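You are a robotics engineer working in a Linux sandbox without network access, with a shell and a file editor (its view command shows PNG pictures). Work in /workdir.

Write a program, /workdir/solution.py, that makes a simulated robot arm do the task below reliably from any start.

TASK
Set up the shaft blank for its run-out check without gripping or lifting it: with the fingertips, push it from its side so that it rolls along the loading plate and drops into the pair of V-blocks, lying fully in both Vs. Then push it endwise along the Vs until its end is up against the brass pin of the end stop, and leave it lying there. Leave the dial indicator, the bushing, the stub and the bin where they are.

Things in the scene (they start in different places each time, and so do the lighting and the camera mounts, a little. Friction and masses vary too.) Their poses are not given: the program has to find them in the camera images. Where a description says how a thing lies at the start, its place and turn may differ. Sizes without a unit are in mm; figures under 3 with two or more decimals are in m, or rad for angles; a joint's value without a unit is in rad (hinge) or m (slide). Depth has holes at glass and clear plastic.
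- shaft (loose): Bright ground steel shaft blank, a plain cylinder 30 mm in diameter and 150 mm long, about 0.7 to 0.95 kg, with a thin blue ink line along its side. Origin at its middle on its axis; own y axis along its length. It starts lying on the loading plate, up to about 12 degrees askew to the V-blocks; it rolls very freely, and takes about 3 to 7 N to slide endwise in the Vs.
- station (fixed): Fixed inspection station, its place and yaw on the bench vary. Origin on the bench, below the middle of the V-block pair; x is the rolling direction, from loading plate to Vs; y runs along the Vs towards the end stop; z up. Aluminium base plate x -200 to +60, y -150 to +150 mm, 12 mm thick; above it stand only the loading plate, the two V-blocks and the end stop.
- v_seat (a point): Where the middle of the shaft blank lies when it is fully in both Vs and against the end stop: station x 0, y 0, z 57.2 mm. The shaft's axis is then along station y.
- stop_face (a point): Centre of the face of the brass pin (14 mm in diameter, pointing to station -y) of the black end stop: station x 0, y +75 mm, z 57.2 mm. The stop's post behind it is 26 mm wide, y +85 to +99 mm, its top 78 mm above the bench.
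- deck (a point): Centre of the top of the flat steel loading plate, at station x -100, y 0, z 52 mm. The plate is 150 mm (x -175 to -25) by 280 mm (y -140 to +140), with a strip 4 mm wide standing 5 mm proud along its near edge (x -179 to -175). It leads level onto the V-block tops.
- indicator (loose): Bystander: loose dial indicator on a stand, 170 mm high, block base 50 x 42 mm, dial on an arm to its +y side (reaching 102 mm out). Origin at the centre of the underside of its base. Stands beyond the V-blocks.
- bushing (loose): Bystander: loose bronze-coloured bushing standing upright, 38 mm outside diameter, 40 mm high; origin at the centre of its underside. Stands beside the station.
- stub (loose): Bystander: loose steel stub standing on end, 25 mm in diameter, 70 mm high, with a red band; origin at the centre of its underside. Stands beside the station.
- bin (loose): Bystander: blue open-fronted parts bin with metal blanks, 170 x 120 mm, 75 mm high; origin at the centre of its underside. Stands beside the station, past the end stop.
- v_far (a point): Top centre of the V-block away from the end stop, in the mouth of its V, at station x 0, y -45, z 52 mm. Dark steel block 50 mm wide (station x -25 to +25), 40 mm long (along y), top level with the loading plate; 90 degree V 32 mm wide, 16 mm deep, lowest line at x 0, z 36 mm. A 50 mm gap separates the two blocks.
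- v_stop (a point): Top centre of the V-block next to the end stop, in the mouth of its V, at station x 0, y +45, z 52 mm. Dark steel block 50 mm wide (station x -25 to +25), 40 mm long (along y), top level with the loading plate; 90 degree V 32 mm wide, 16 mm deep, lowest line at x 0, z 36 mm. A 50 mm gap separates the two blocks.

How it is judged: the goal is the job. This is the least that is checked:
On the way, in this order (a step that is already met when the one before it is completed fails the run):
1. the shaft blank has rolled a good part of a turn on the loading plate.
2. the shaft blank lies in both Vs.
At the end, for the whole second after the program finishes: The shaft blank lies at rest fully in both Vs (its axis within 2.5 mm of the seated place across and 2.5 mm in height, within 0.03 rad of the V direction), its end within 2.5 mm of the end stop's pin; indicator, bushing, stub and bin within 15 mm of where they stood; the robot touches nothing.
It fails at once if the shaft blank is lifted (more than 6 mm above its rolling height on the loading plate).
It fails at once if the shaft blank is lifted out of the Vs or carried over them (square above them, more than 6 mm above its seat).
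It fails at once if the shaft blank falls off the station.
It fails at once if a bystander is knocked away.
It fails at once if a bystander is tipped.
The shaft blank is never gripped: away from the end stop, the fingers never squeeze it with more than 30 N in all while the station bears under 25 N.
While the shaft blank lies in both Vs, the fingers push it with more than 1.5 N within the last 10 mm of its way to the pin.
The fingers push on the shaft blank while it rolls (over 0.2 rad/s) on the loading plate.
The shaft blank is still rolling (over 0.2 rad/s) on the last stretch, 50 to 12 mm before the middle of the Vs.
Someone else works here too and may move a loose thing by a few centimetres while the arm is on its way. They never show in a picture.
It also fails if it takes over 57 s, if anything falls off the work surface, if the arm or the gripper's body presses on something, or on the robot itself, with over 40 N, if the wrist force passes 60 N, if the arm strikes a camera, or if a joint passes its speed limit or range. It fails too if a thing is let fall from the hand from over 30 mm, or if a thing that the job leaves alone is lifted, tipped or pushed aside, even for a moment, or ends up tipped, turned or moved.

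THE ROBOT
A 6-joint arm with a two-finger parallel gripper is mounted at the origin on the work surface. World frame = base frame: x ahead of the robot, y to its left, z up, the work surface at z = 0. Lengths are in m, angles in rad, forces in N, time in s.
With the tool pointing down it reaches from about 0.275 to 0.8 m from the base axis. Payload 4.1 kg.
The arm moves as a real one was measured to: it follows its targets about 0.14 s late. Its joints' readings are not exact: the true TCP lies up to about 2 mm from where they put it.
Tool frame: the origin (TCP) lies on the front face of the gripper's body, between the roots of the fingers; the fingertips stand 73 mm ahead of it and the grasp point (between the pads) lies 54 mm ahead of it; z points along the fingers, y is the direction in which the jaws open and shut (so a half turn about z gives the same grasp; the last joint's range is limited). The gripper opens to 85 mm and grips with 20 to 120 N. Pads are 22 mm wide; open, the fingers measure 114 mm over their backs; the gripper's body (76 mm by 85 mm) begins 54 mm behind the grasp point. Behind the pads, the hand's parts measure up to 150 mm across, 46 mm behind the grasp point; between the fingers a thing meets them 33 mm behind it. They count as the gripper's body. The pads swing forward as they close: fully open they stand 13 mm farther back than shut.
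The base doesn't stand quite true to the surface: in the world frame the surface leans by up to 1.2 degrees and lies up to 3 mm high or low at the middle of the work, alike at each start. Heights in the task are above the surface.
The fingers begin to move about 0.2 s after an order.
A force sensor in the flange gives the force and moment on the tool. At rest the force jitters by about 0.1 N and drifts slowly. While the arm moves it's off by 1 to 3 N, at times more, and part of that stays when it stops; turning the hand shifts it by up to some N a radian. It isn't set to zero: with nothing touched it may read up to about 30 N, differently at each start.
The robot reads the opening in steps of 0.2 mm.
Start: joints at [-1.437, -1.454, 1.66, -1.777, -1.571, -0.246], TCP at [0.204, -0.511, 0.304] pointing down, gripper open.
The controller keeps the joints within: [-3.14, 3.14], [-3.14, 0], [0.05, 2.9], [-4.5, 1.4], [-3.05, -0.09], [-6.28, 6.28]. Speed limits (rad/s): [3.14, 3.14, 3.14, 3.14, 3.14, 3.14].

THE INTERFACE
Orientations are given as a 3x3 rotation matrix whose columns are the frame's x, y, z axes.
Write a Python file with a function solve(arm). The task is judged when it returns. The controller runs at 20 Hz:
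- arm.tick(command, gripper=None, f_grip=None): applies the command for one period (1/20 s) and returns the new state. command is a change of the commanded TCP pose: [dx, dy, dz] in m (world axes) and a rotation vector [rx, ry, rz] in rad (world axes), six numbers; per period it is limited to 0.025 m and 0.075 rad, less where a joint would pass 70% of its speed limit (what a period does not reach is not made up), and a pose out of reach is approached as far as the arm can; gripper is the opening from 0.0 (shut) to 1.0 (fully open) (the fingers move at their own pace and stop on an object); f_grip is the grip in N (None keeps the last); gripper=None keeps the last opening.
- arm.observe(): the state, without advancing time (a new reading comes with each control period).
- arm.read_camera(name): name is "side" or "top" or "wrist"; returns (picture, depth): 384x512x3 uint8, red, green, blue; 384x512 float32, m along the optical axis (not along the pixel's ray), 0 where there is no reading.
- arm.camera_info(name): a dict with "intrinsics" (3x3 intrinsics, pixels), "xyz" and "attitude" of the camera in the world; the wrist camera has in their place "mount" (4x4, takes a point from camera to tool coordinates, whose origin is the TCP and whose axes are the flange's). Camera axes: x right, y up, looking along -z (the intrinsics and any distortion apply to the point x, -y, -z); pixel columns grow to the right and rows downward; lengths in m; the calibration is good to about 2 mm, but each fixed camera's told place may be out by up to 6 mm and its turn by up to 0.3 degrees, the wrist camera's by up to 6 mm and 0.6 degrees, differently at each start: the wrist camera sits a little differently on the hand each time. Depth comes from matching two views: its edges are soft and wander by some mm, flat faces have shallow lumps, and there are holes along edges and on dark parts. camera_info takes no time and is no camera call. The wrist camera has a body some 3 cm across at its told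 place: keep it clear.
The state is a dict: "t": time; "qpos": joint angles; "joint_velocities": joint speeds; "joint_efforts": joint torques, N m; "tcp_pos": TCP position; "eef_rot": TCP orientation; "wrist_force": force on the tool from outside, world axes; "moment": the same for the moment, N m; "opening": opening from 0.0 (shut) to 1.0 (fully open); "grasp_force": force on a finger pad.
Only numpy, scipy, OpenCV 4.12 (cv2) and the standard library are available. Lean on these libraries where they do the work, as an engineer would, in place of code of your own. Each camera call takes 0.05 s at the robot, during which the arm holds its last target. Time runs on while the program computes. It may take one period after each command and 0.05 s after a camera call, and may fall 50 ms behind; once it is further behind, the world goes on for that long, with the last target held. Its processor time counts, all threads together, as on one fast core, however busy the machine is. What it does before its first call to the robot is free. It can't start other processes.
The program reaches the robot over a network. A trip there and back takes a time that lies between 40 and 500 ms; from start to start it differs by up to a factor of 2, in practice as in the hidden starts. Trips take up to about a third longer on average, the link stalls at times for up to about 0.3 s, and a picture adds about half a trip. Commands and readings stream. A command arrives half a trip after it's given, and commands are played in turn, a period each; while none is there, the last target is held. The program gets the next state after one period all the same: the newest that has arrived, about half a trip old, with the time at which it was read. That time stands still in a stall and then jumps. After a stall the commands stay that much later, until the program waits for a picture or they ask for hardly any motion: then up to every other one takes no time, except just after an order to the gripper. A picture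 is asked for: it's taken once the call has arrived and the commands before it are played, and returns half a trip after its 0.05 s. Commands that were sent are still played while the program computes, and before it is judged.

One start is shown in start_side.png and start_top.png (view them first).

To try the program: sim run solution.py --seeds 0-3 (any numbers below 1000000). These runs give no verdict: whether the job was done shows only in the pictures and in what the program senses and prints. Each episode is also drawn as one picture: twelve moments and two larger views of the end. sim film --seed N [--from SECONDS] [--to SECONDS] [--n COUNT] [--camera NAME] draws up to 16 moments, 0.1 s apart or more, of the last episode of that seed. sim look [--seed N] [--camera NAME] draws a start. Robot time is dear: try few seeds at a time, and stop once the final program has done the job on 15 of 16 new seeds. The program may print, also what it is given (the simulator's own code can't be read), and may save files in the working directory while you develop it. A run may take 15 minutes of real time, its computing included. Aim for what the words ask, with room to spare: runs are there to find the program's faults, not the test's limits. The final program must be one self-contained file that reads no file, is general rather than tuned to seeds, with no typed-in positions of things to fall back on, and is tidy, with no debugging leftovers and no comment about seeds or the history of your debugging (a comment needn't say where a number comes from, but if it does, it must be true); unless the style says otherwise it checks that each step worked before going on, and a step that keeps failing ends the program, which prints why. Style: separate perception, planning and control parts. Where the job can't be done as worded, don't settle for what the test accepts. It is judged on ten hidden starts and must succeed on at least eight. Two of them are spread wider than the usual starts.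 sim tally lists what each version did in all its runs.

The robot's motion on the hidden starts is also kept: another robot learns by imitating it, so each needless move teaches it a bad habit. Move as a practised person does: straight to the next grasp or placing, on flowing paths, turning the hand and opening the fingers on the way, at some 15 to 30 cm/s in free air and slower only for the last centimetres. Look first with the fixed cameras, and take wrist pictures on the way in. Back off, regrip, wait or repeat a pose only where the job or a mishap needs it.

View /workdir/start_side.png

View /workdir/start_top.png

```bash
cd /workdir; ls -la; sim --help; sim run --help; sim look --help; sim film --help; nproc; python3 -c "import numpy, scipy, cv2; print(numpy.__version__, scipy.__version__, cv2.__version__)"; python3 -c "import matplotlib"
```

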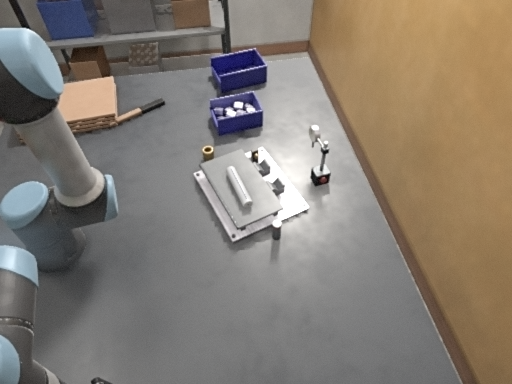

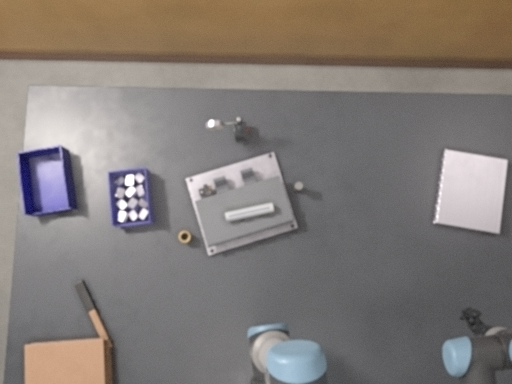

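```text
total 488
drwxr-xr-x  3 agent agent   4096 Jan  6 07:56 .
drwxr-xr-x 23 root  root    4096 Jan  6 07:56 ..
drwxr-xr-x  2 agent agent   4096 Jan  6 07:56 pics
-rw-r--r--  1 agent agent 248639 Jan  1  1970 start_side.png
-rw-r--r--  1 agent agent 236786 Jan  1  1970 start_top.png
usage: sim [-h] {run,look,film,tally} ...

positional arguments:
  {run,look,film,tally}

options:
  -h, --help            show this help message and exit
usage: sim run [-h] [--seeds SEEDS] [--film] program

positional arguments:
  program

options:
  -h, --help     show this help message and exit
  --seeds SEEDS
  --film
usage: sim look [-h] [--seed SEED] [--camera CAMERA]

options:
  -h, --help       show this help message and exit
  --seed SEED
  --camera CAMERA
usage: sim film [-h] [--seed SEED] [--from START] [--to STOP] [--n N]
                [--camera CAMERA]

options:
  -h, --help       show this help message and exit
  --seed SEED
  --from START
  --to STOP
  --n N
  --camera CAMERA
4
2.3.5 1.16.1 4.12.0
Traceback (most recent call last):
  File "<string>", line 1, in <module>
    import matplotlib
ModuleNotFoundError: No module named 'matplotlib'
```

```bash
cd /workdir; mkdir -p data; cat > probe.py <<'E'
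import numpy as np, pickle, time, os
def solve(arm):
    d={}
    s=arm.observe(); print(s)
    for n in ("side","top","wrist"):
        d[n]=arm.read_camera(n); d[n+"_info"]=arm.camera_info(n); print(n,d[n+"_info"],arm.observe()["t"])
    d["s"]=s
    d["top2"]=arm.read_camera("top")
    k=len([f for f in os.listdir("data") if f.startswith("start")])
    pickle.dump(d,open("data/start%d_%d.pkl"%(k,os.getpid()),"wb"))
E
sim run probe.py --seeds 0-3; ls data pics
```

```text
seed 0: ran (1.98 s)
  peaks (forces smoothed over 0.04 s; joint_speed as a share of its limit): {'wrist_N': 0.03, 'joint_speed': 0.0}
  printed:
    {'t': 0.0, 'qpos': array([-1.437108, -1.4535  ,  1.660008, -1.777296, -1.5708  , -0.24612 ]), 'joint_velocities': array([ 0.00058226, -0.00010959, -0.00074548, -0.00088223, -0.00053529,
           -0.00035435]), 'joint_efforts': array([-1.27046936e-02, -2.73956293e+01, -2.27465530e+01, -2.57206420e+00,
           -8.11612805e-04,  1.40118436e-02]), 'tcp_pos': array([ 0.20390154, -0.51078577,  0.30390186]), 'eef_rot': array([[ 3.70742462e-01, -9.28735714e-01, -4.75031145e-06],
           [-9.28735714e-01, -3.70742462e-01,  7.76289186e-06],
           [-8.97081708e-06,  1.53375025e-06, -1.00000000e+00]]), 'wrist_force': array([ 2.27008762,  4.18110646, -6.99174305]), 'moment': array([ 0.13501713, -0.01163342,  0.03761876]), 'grasp_force': 0.0, 'opening': 0.9998360655737705}
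    side {'intrinsics': array([[383.50907171,   0.        , 257.34655045],
           [  0.        , 383.50907171, 187.63708086],
           [  0.        ,   0.        ,   1.        ]]), 'xyz': array([ 0.48272392, -0.67503786,  0.92875533]), 'attitude': array([[ 0.98840024,  0.11758701, -0.09611589],
           [-0.15180586,  0.74632844, -0.6480346 ],
           [-0.00446643,  0.65510851,  0.7555216 ]])} 0.1333
    top {'intrinsics': array([[506.82688037,   0.        , 255.30839956],
           [  0.        , 506.82688037, 193.2126649 ],
           [  0.        ,   0.        ,   1.        ]]), 'xyz': array([0.39294102, 0.0449622 , 1.620176  ]), 'attitude': array([[-0.00736529,  0.99189161, -0.12687308],
           [-0.99991425, -0.00867914, -0.00980592],
           [-0.01082756,  0.12678998,  0.99187049]])} 0.2667
    wrist {'intrinsics': array([[309.67832218,   0.        , 254.82894416],
           [  0.        , 309.67832218, 187.96910445],
           [  0.        ,   0.        ,   1.        ]]), 'mount': array([[-3.24388991e-04,  9.46369113e-01,  3.23087291e-01,
             8.31396092e-02],
           [ 9.99999833e-01,  4.61855398e-04, -3.48812069e-04,
            -3.57385825e-03],
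           [-4.79324578e-04,  3.23087124e-01, -9.46369104e-01,
            -6.91602177e-02],
           [ 0.00000000e+00,  0.00000000e+00,  0.00000000e+00,
             1.00000000e+00]])} 0.4667
seed 1: ran (2.02 s)
  peaks (forces smoothed over 0.04 s; joint_speed as a share of its limit): {'wrist_N': 0.03, 'joint_speed': 0.0}
  printed:
    {'t': 0.0, 'qpos': array([-1.437096, -1.4535  ,  1.659996, -1.777308, -1.5708  , -0.246096]), 'joint_velocities': array([-2.01977269e-05,  3.15094723e-04, -6.16982303e-04, -5.55900826e-04,
            1.14115707e-03,  4.05806286e-04]), 'joint_efforts': array([-5.16178084e-03, -2.74412412e+01, -2.27293375e+01, -2.56689860e+00,
            3.76253918e-02,  3.24899169e-02]), 'tcp_pos': array([ 0.20390844, -0.51078906,  0.30390886]), 'eef_rot': array([[ 3.70731318e-01, -9.28740163e-01, -1.55114821e-06],
           [-9.28740163e-01, -3.70731318e-01, -1.60229752e-05],
           [ 1.43061213e-05,  7.38083234e-06, -1.00000000e+00]]), 'wrist_force': array([ 0.5723534 , -4.1157357 , -1.80641668]), 'moment': array([0.0158359 , 0.00477205, 0.00516179]), 'grasp_force': 0.0, 'opening': 0.9998360655737705}
    side {'intrinsics': array([[383.50907171,   0.        , 257.34655045],
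           [  0.        , 383.50907171, 187.63708086],
           [  0.        ,   0.        ,   1.        ]]), 'xyz': array([ 0.48239944, -0.66087919,  0.94334371]), 'attitude': array([[ 0.98367462,  0.15342894, -0.09404145],
           [-0.17778201,  0.74755158, -0.63996889],
           [-0.02788892,  0.64624004,  0.76262443]])} 0.1333
    top {'intrinsics': array([[506.82688037,   0.        , 255.30839956],
           [  0.        , 506.82688037, 193.2126649 ],
           [  0.        ,   0.        ,   1.        ]]), 'xyz': array([0.37559396, 0.05528607, 1.64148878]), 'attitude': array([[-0.02008069,  0.99088702, -0.1331904 ],
           [-0.99966445, -0.02207935, -0.01354597],
           [-0.01636329,  0.1328737 ,  0.99099789]])} 0.3
    wrist {'intrinsics': array([[309.67832218,   0.        , 254.82894416],
           [  0.        , 309.67832218, 187.96910445],
           [  0.        ,   0.        ,   1.        ]]), 'mount': array([[-3.24388991e-04,  9.46369113e-01,  3.23087291e-01,
             8.31396783e-02],
           [ 9.99999833e-01,  4.61855398e-04, -3.48812069e-04,
            -3.57872321e-03],
           [-4.79324578e-04,  3.23087124e-01, -9.46369104e-01,
            -6.91545131e-02],
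           [ 0.00000000e+00,  0.00000000e+00,  0.00000000e+00,
             1.00000000e+00]])} 0.4917
seed 2: ran (1.97 s)
  peaks (forces smoothed over 0.04 s; joint_speed as a share of its limit): {'wrist_N': 0.03, 'joint_speed': 0.0}
  printed:
    {'t': 0.0, 'qpos': array([-1.437084, -1.4535  ,  1.660008, -1.777296, -1.570812, -0.246096]), 'joint_velocities': array([-0.00012884, -0.00022884,  0.00068098, -0.00020531,  0.00071902,
           -0.00099495]), 'joint_efforts': array([-1.25797374e-02, -2.74719021e+01, -2.27479123e+01, -2.57275762e+00,
            2.34458091e-03, -2.49572377e-02]), 'tcp_pos': array([ 0.20391141, -0.5107812 ,  0.30390186]), 'eef_rot': array([[ 3.70742462e-01, -9.28735714e-01, -1.66433836e-05],
           [-9.28735714e-01, -3.70742463e-01,  6.16300694e-06],
           [-1.18942137e-05,  1.31724164e-05, -1.00000000e+00]]), 'wrist_force': array([-0.17135575, -1.46166165, -6.03465883]), 'moment': array([ 0.03852975, -0.08875819,  0.02141112]), 'grasp_force': 0.0, 'opening': 0.9998360655737705}
    side {'intrinsics': array([[383.50907171,   0.        , 257.34655045],
           [  0.        , 383.50907171, 187.63708086],
           [  0.        ,   0.        ,   1.        ]]), 'xyz': array([ 0.47883639, -0.65720373,  0.96517235]), 'attitude': array([[ 9.84969411e-01,  1.33855153e-01, -1.09169859e-01],
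           [-1.72727588e-01,  7.65719368e-01, -6.19547440e-01],
           [ 6.63858020e-04,  6.29091923e-01,  7.77330632e-01]])} 0.225
    top {'intrinsics': array([[506.82688037,   0.        , 255.30839956],
           [  0.        , 506.82688037, 193.2126649 ],
           [  0.        ,   0.        ,   1.        ]]), 'xyz': array([0.38706361, 0.0721784 , 1.64691093]), 'attitude': array([[ 0.01461703,  0.99126625, -0.13106319],
           [-0.99985882,  0.01557687,  0.00630123],
           [ 0.00828775,  0.13095258,  0.99135399]])} 0.375
    wrist {'intrinsics': array([[309.67832218,   0.        , 254.82894416],
           [  0.        , 309.67832218, 187.96910445],
           [  0.        ,   0.        ,   1.        ]]), 'mount': array([[-3.24388991e-04,  9.46369113e-01,  3.23087291e-01,
             8.31439905e-02],
           [ 9.99999833e-01,  4.61855398e-04, -3.48812069e-04,
            -3.58794066e-03],
           [-4.79324578e-04,  3.23087124e-01, -9.46369104e-01,
            -6.91459662e-02],
           [ 0.00000000e+00,  0.00000000e+00,  0.00000000e+00,
             1.00000000e+00]])} 0.5083
seed 3: ran (1.93 s)
  peaks (forces smoothed over 0.04 s; joint_speed as a share of its limit): {'wrist_N': 0.03, 'joint_speed': 0.0}
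  printed:
    {'t': 0.0, 'qpos': array([-1.437096, -1.4535  ,  1.659996, -1.777296, -1.570788, -0.246096]), 'joint_velocities': array([-2.72313035e-04,  5.96806859e-04,  2.22309172e-04, -3.18895482e-05,
            1.90273449e-05, -7.90364467e-04]), 'joint_efforts': array([-4.16923111e-02, -2.75234154e+01, -2.27557486e+01, -2.53373404e+00,
            1.87585091e-02, -4.88969697e-03]), 'tcp_pos': array([ 0.20391051, -0.51078635,  0.30390766]), 'eef_rot': array([[ 3.70731318e-01, -9.28740163e-01,  8.74212860e-06],
           [-9.28740163e-01, -3.70731318e-01, -2.53044196e-06],
           [ 5.59110393e-06, -7.18105186e-06, -1.00000000e+00]]), 'wrist_force': array([2.01295779, 0.08166918, 0.36331202]), 'moment': array([-0.00739951, -0.02541035,  0.02065424]), 'grasp_force': 0.0, 'opening': 0.9998360655737705}
    side {'intrinsics': array([[383.50907171,   0.        , 257.34655045],
           [  0.        , 383.50907171, 187.63708086],
           [  0.        ,   0.        ,   1.        ]]), 'xyz': array([ 0.4622772 , -0.65119422,  0.92988425]), 'attitude': array([[ 0.98616058,  0.12765261, -0.10579281],
           [-0.16578573,  0.75330179, -0.63643656],
           [-0.00154888,  0.64516759,  0.76403952]])} 0.125
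    top {'intrinsics': array([[506.82688037,   0.        , 255.30839956],
           [  0.        , 506.82688037, 193.2126649 ],
           [  0.        ,   0.        ,   1.        ]]), 'xyz': array([0.40009905, 0.05537119, 1.64752625]), 'attitude': array([[ 0.023209  ,  0.99388172, -0.10798363],
           [-0.99960566,  0.02136253, -0.01822518],
           [-0.01580687,  0.10836403,  0.9939856 ]])} 0.2833
    wrist {'intrinsics': array([[309.67832218,   0.        , 254.82894416],
           [  0.        , 309.67832218, 187.96910445],
           [  0.        ,   0.        ,   1.        ]]), 'mount': array([[-3.24388991e-04,  9.46369113e-01,  3.23087291e-01,
             8.31426006e-02],
           [ 9.99999833e-01,  4.61855398e-04, -3.48812069e-04,
            -3.57809965e-03],
           [-4.79324578e-04,  3.23087124e-01, -9.46369104e-01,
            -6.91567160e-02],
           [ 0.00000000e+00,  0.00000000e+00,  0.00000000e+00,
             1.00000000e+00]])} 0.4417
4 run
data:
start0_868.pkl
start1_865.pkl
start2_866.pkl
start3_863.pkl

pics:
```

```bash
cd /workdir; cat > viz.py <<'E'
import numpy as np, cv2, pickle, glob
def cloud(dep,K,R,p):
    v,u=np.indices(dep.shape)
    P=np.stack([(u-K[0,2])/K[0,0]*dep,-(v-K[1,2])/K[1,1]*dep,-dep],-1)
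    return P@R.T+p
if __name__=="__main__":
  rows=[]
  for f in sorted(glob.glob("data/start*.pkl")):
    d=pickle.load(open(f,"rb")); row=[]
    for n in ("top","side"):
        im,dep=d[n]; i=d[n+"_info"]; P=cloud(dep,i["intrinsics"],i["attitude"],i["xyz"])
        h=cv2.applyColorMap(np.clip((P[...,2]+0.02)/0.12*255,0,255).astype(np.uint8),cv2.COLORMAP_TURBO); h[dep==0]=0
        sl=(slice(90,290),slice(130,370))
        row+=[cv2.resize(x[sl],None,fx=2,fy=2,interpolation=cv2.INTER_NEAREST) for x in (im[...,::-1],h)]
    rows.append(np.hstack(row))
  cv2.imwrite("pics/a.png",np.vstack(rows))
  cv2.imwrite("pics/b.png",d["wrist"][0][...,::-1])
E
python3 viz.py
```

View /workdir/pics/a.png

View /workdir/pics/b.png

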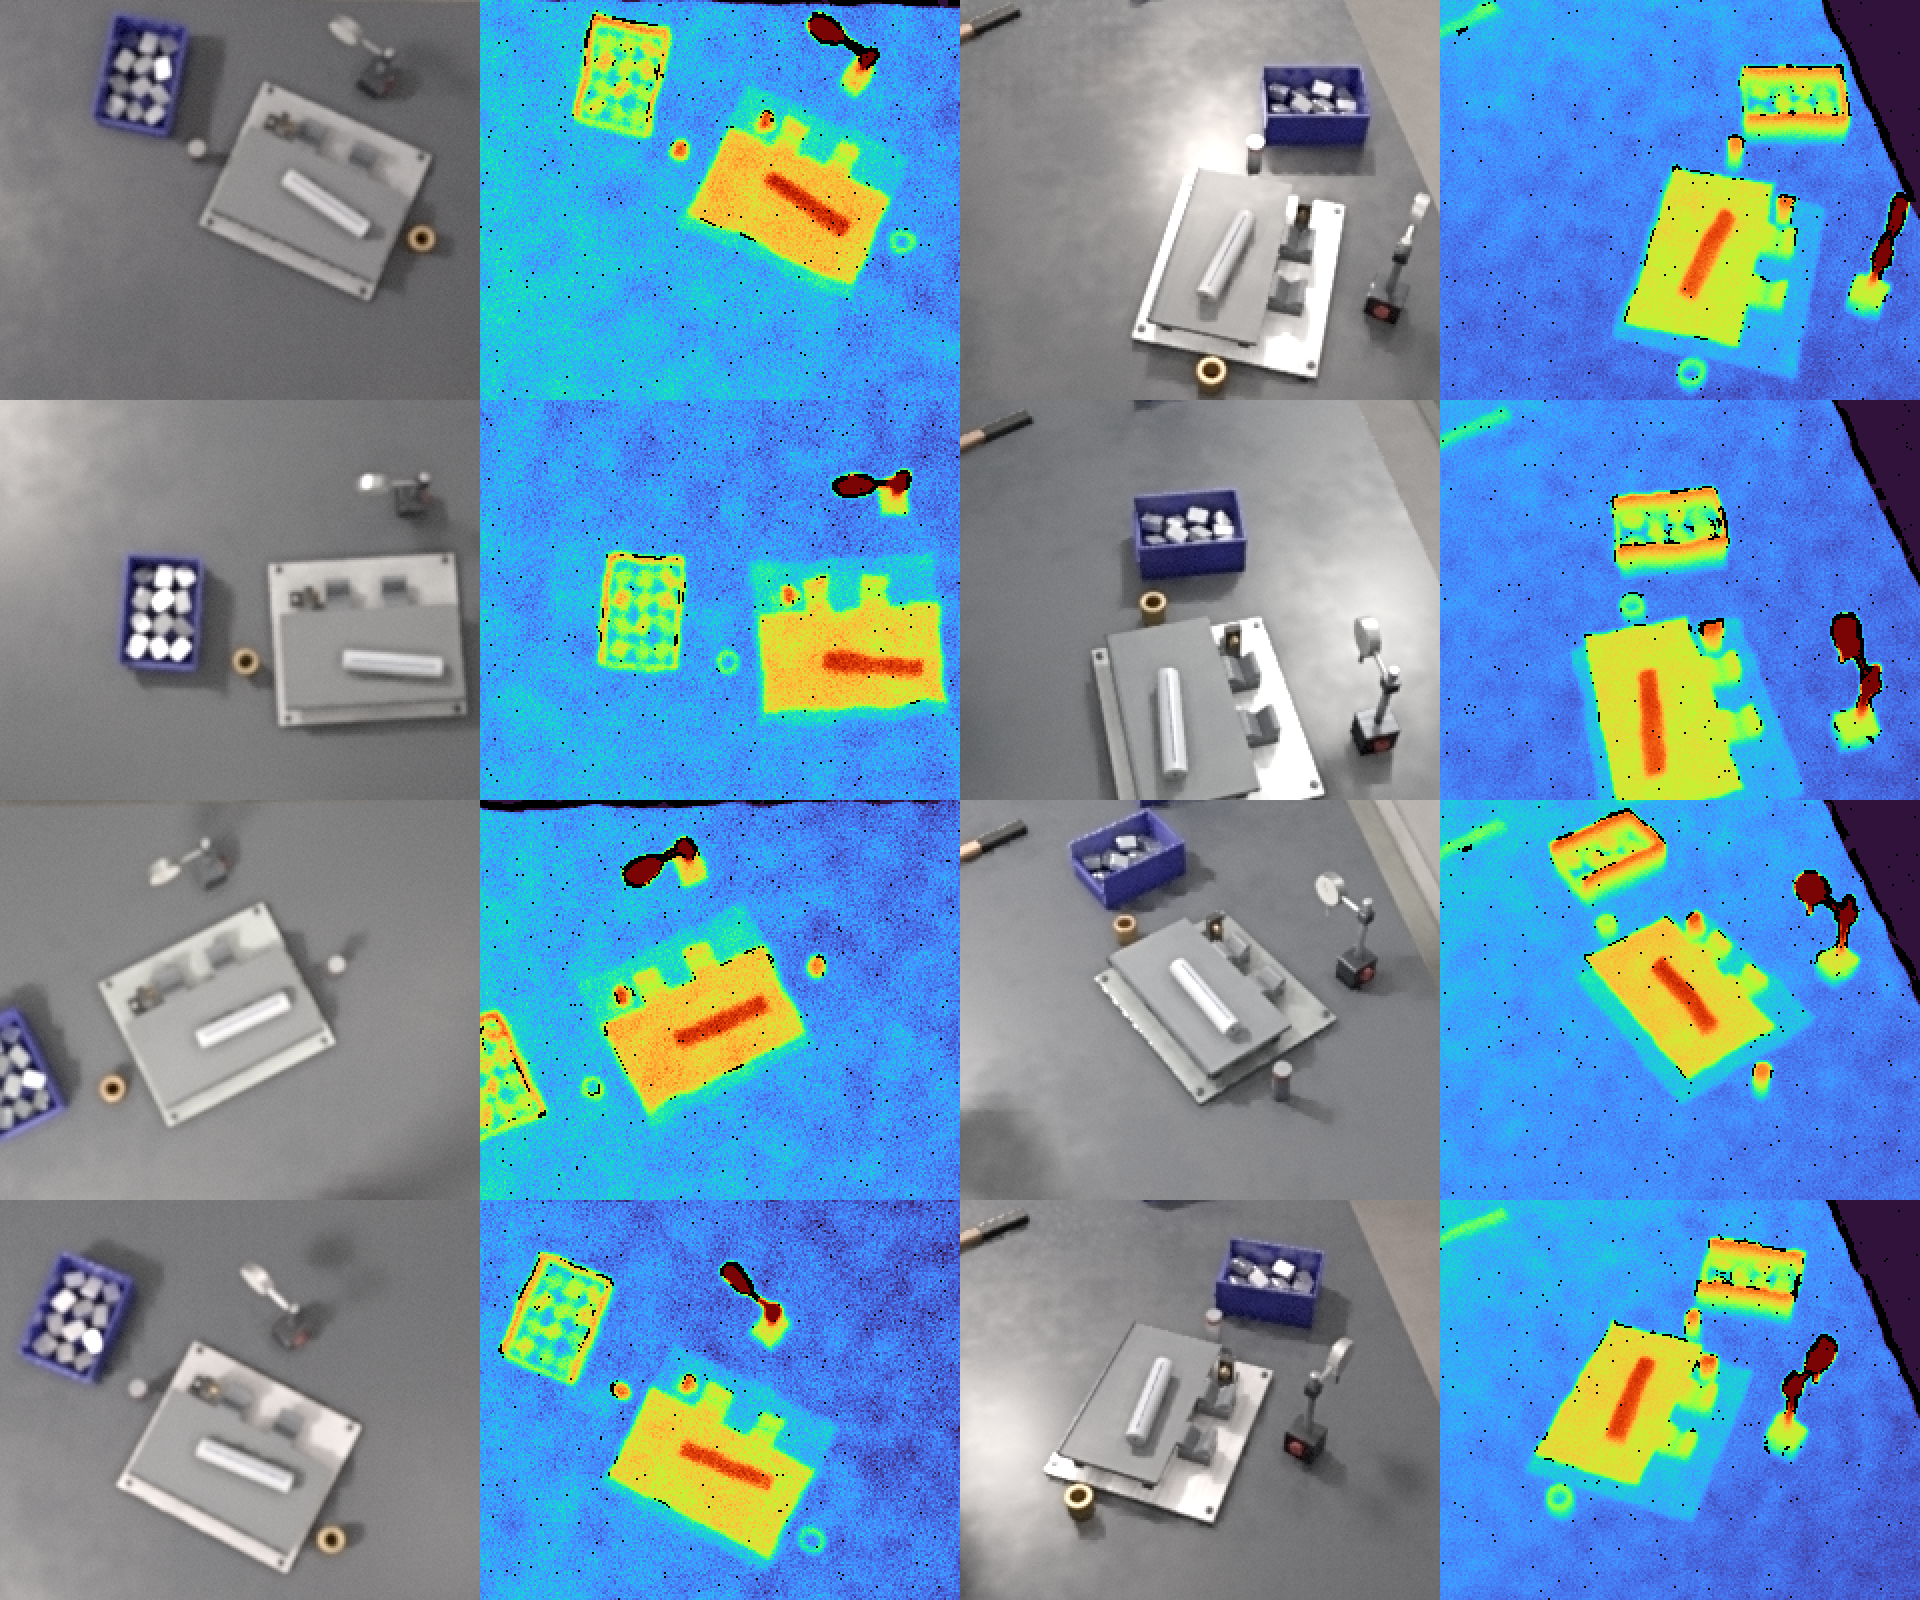

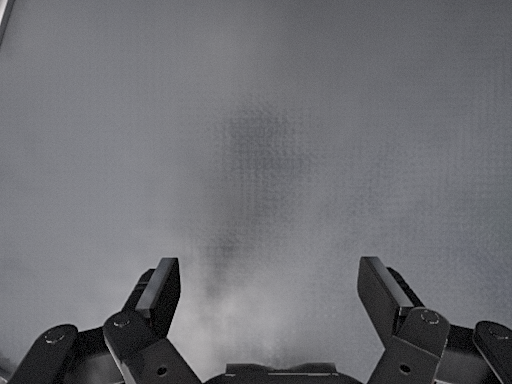

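```bash
cd /workdir; cat > t1.py <<'E'
import numpy as np, cv2, pickle, glob
from viz import cloud
np.set_printoptions(precision=4,suppress=True,linewidth=160)
rows=[]
for f in sorted(glob.glob("data/start*.pkl")):
    d=pickle.load(open(f,"rb"))
    for n in ("top","side","wrist"):
        im,dep=d[n]; i=d[n+"_info"]
        if n=="wrist":
            M=i["mount"]; R=d["s"]["eef_rot"]; P=cloud(dep,i["intrinsics"],R@M[:3,:3],R@M[:3,3]+d["s"]["tcp_pos"])[dep>0]
            T=cloud(dep,i["intrinsics"],M[:3,:3],M[:3,3])
            h=cv2.applyColorMap(np.clip((T[...,2]+0.0)/0.08*255,0,255).astype(np.uint8),cv2.COLORMAP_TURBO); h[dep==0]=0
            rows.append(np.hstack([cv2.convertScaleAbs(im[...,::-1],alpha=2),h])); print("min depth",dep[dep>0].min())
        else:
            P=cloud(dep,i["intrinsics"],i["attitude"],i["xyz"])[dep>0]
            P=P[(np.hypot(P[:,0]-.5,P[:,1])<.4)]
        m=abs(P[:,2])<.03
        A=np.c_[P[:,0]-.5,P[:,1],np.ones(len(P))]
        for t in (.015,.008,.005,.005):
            c=np.linalg.lstsq(A[m],P[m,2],rcond=None)[0]; m=abs(A@c-P[:,2])<t
        print(f,n,c,(A@c-P[:,2])[m].std())
cv2.imwrite("pics/a.png",np.vstack(rows))
E
python3 t1.py
```

View /workdir/pics/a.png

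```text
data/start0_868.pkl top [-0.0025  0.0127  0.0069] 0.0026448355485959663
data/start0_868.pkl side [-0.0014  0.0133 -0.0021] 0.002081339677459211
min depth 0.07486749
data/start0_868.pkl wrist [-0.0106  0.0114 -0.0003] 0.0008053322884745993
data/start1_865.pkl top [-0.0073  0.0084  0.0043] 0.0026615642826562547
data/start1_865.pkl side [-0.0059  0.0069 -0.0017] 0.002018307378591912
min depth 0.06868562
data/start1_865.pkl wrist [-0.0027  0.0178  0.0083] 0.0008118278293989258
data/start2_866.pkl top [-0.0067  0.0175  0.0048] 0.0026574486182882923
data/start2_866.pkl side [-0.0105  0.0111  0.0023] 0.0020317926525665834
min depth 0.072810195
data/start2_866.pkl wrist [-0.0048  0.0167  0.0026] 0.0008064434252607404
data/start3_863.pkl top [-0.0073  0.0142  0.0004] 0.0026669829742918564
data/start3_863.pkl side [-0.0122  0.015  -0.0004] 0.0020266827483321442
min depth 0.07339766
data/start3_863.pkl wrist [0.0011 0.0184 0.0089] 0.0008038166007181819
```

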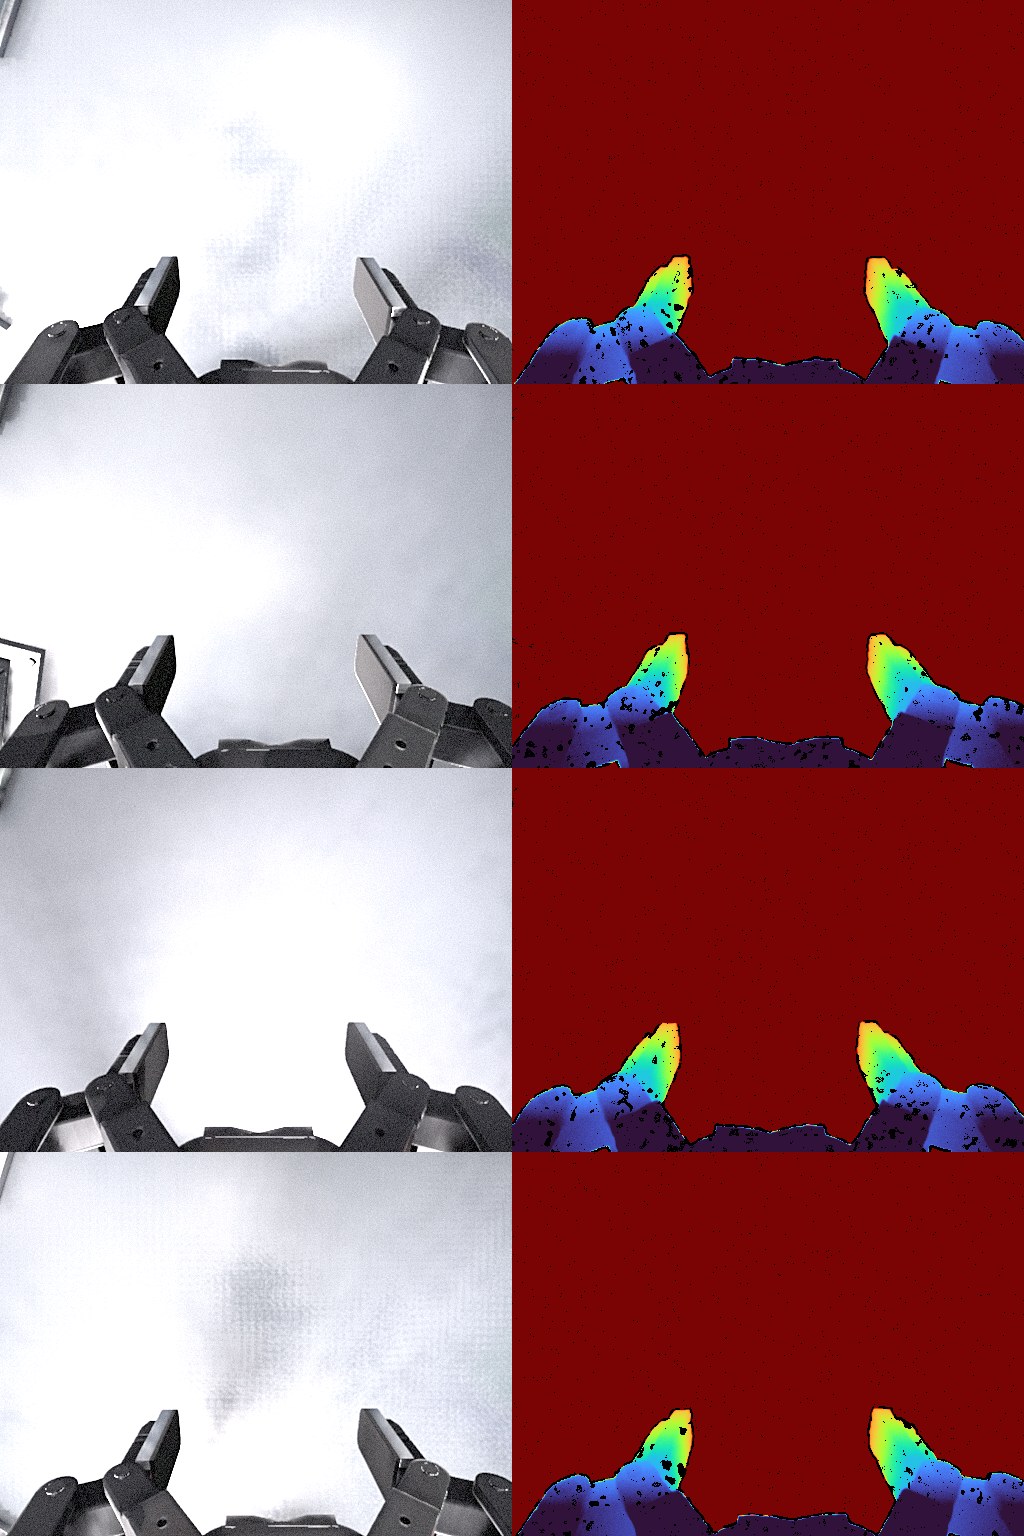

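```bash
cd /workdir; cat > t2.py <<'E'
import numpy as np, cv2, pickle, glob
from viz import cloud
np.set_printoptions(precision=1,suppress=True,linewidth=160)
rows=[]
for f in sorted(glob.glob("data/start*.pkl")):
    d=pickle.load(open(f,"rb")); im,dep=d["wrist"]; i=d["wrist_info"]; M=i["mount"]
    T=cloud(dep,i["intrinsics"],M[:3,:3],M[:3,3])[(dep>0)&(dep<.2)]*1000
    a=np.full((400,1400,3),255,np.uint8)
    for g in range(-100,100,10):
        cv2.line(a,(400+g*4,0),(400+g*4,400),(220,220,220)); cv2.line(a,(0,100+g*4),(1400,100+g*4),(220,220,220))
        if g>-50: cv2.line(a,(1000+g*4,0),(1000+g*4,400),(220,220,220))
    for p in T:
        c=(255,0,0) if p[1]>0 else (0,0,255)
        cv2.circle(a,(int(400+p[1]*4),int(100+p[2]*4)),0,c); cv2.circle(a,(int(1000+p[0]*4),int(100+p[2]*4)),0,c)
    rows.append(a)
    for s in (1,-1):
        Q=T[(T[:,1]*s>25)&(T[:,2]>30)]
        print(f,s,"zmax",np.percentile(Q[:,2],[95,99,100]),"x",np.percentile(Q[:,0],[1,50,80,90,99]),"y",np.percentile(Q[:,1]*s,[1,10,25,50,99]))
cv2.imwrite("pics/a.png",np.vstack(rows))
E
python3 t2.py
```

View /workdir/pics/a.png

```text
data/start0_868.pkl 1 zmax [ 59.7  81.8 100.3] x [-36.4   1.4   6.4   6.8   7.4] y [43.8 44.2 44.4 44.8 84.6]
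data/start0_868.pkl -1 zmax [58.7 76.5 94.8] x [-39.8   3.    6.8   7.2   7.8] y [40.3 40.6 40.9 42.5 96.6]
data/start1_865.pkl 1 zmax [58.5 77.6 99.7] x [-30.3   6.1  11.4  11.8  12.4] y [43.5 43.8 44.  44.4 78. ]
data/start1_865.pkl -1 zmax [60.5 84.3 97.9] x [-37.2   7.5  11.7  12.   12.5] y [40.8 41.1 41.4 42.1 78.3]
data/start2_866.pkl 1 zmax [59.1 82.1 98.8] x [-34.9   4.5   8.3   8.7   9.3] y [39.5 39.8 40.1 40.6 91.4]
data/start2_866.pkl -1 zmax [ 60.4  86.1 105.9] x [-38.1   3.6   8.1   8.5   9.1] y [ 45.2  45.6  45.8  46.4 100.2]
data/start3_863.pkl 1 zmax [57.8 80.2 97.6] x [-35.7   2.8   7.9   8.3   9. ] y [45.2 45.6 45.8 46.2 91.5]
data/start3_863.pkl -1 zmax [60.7 80.3 99.8] x [-40.6   4.4   8.2   8.5   9.1] y [39.  39.3 39.5 41.  89.8]
```

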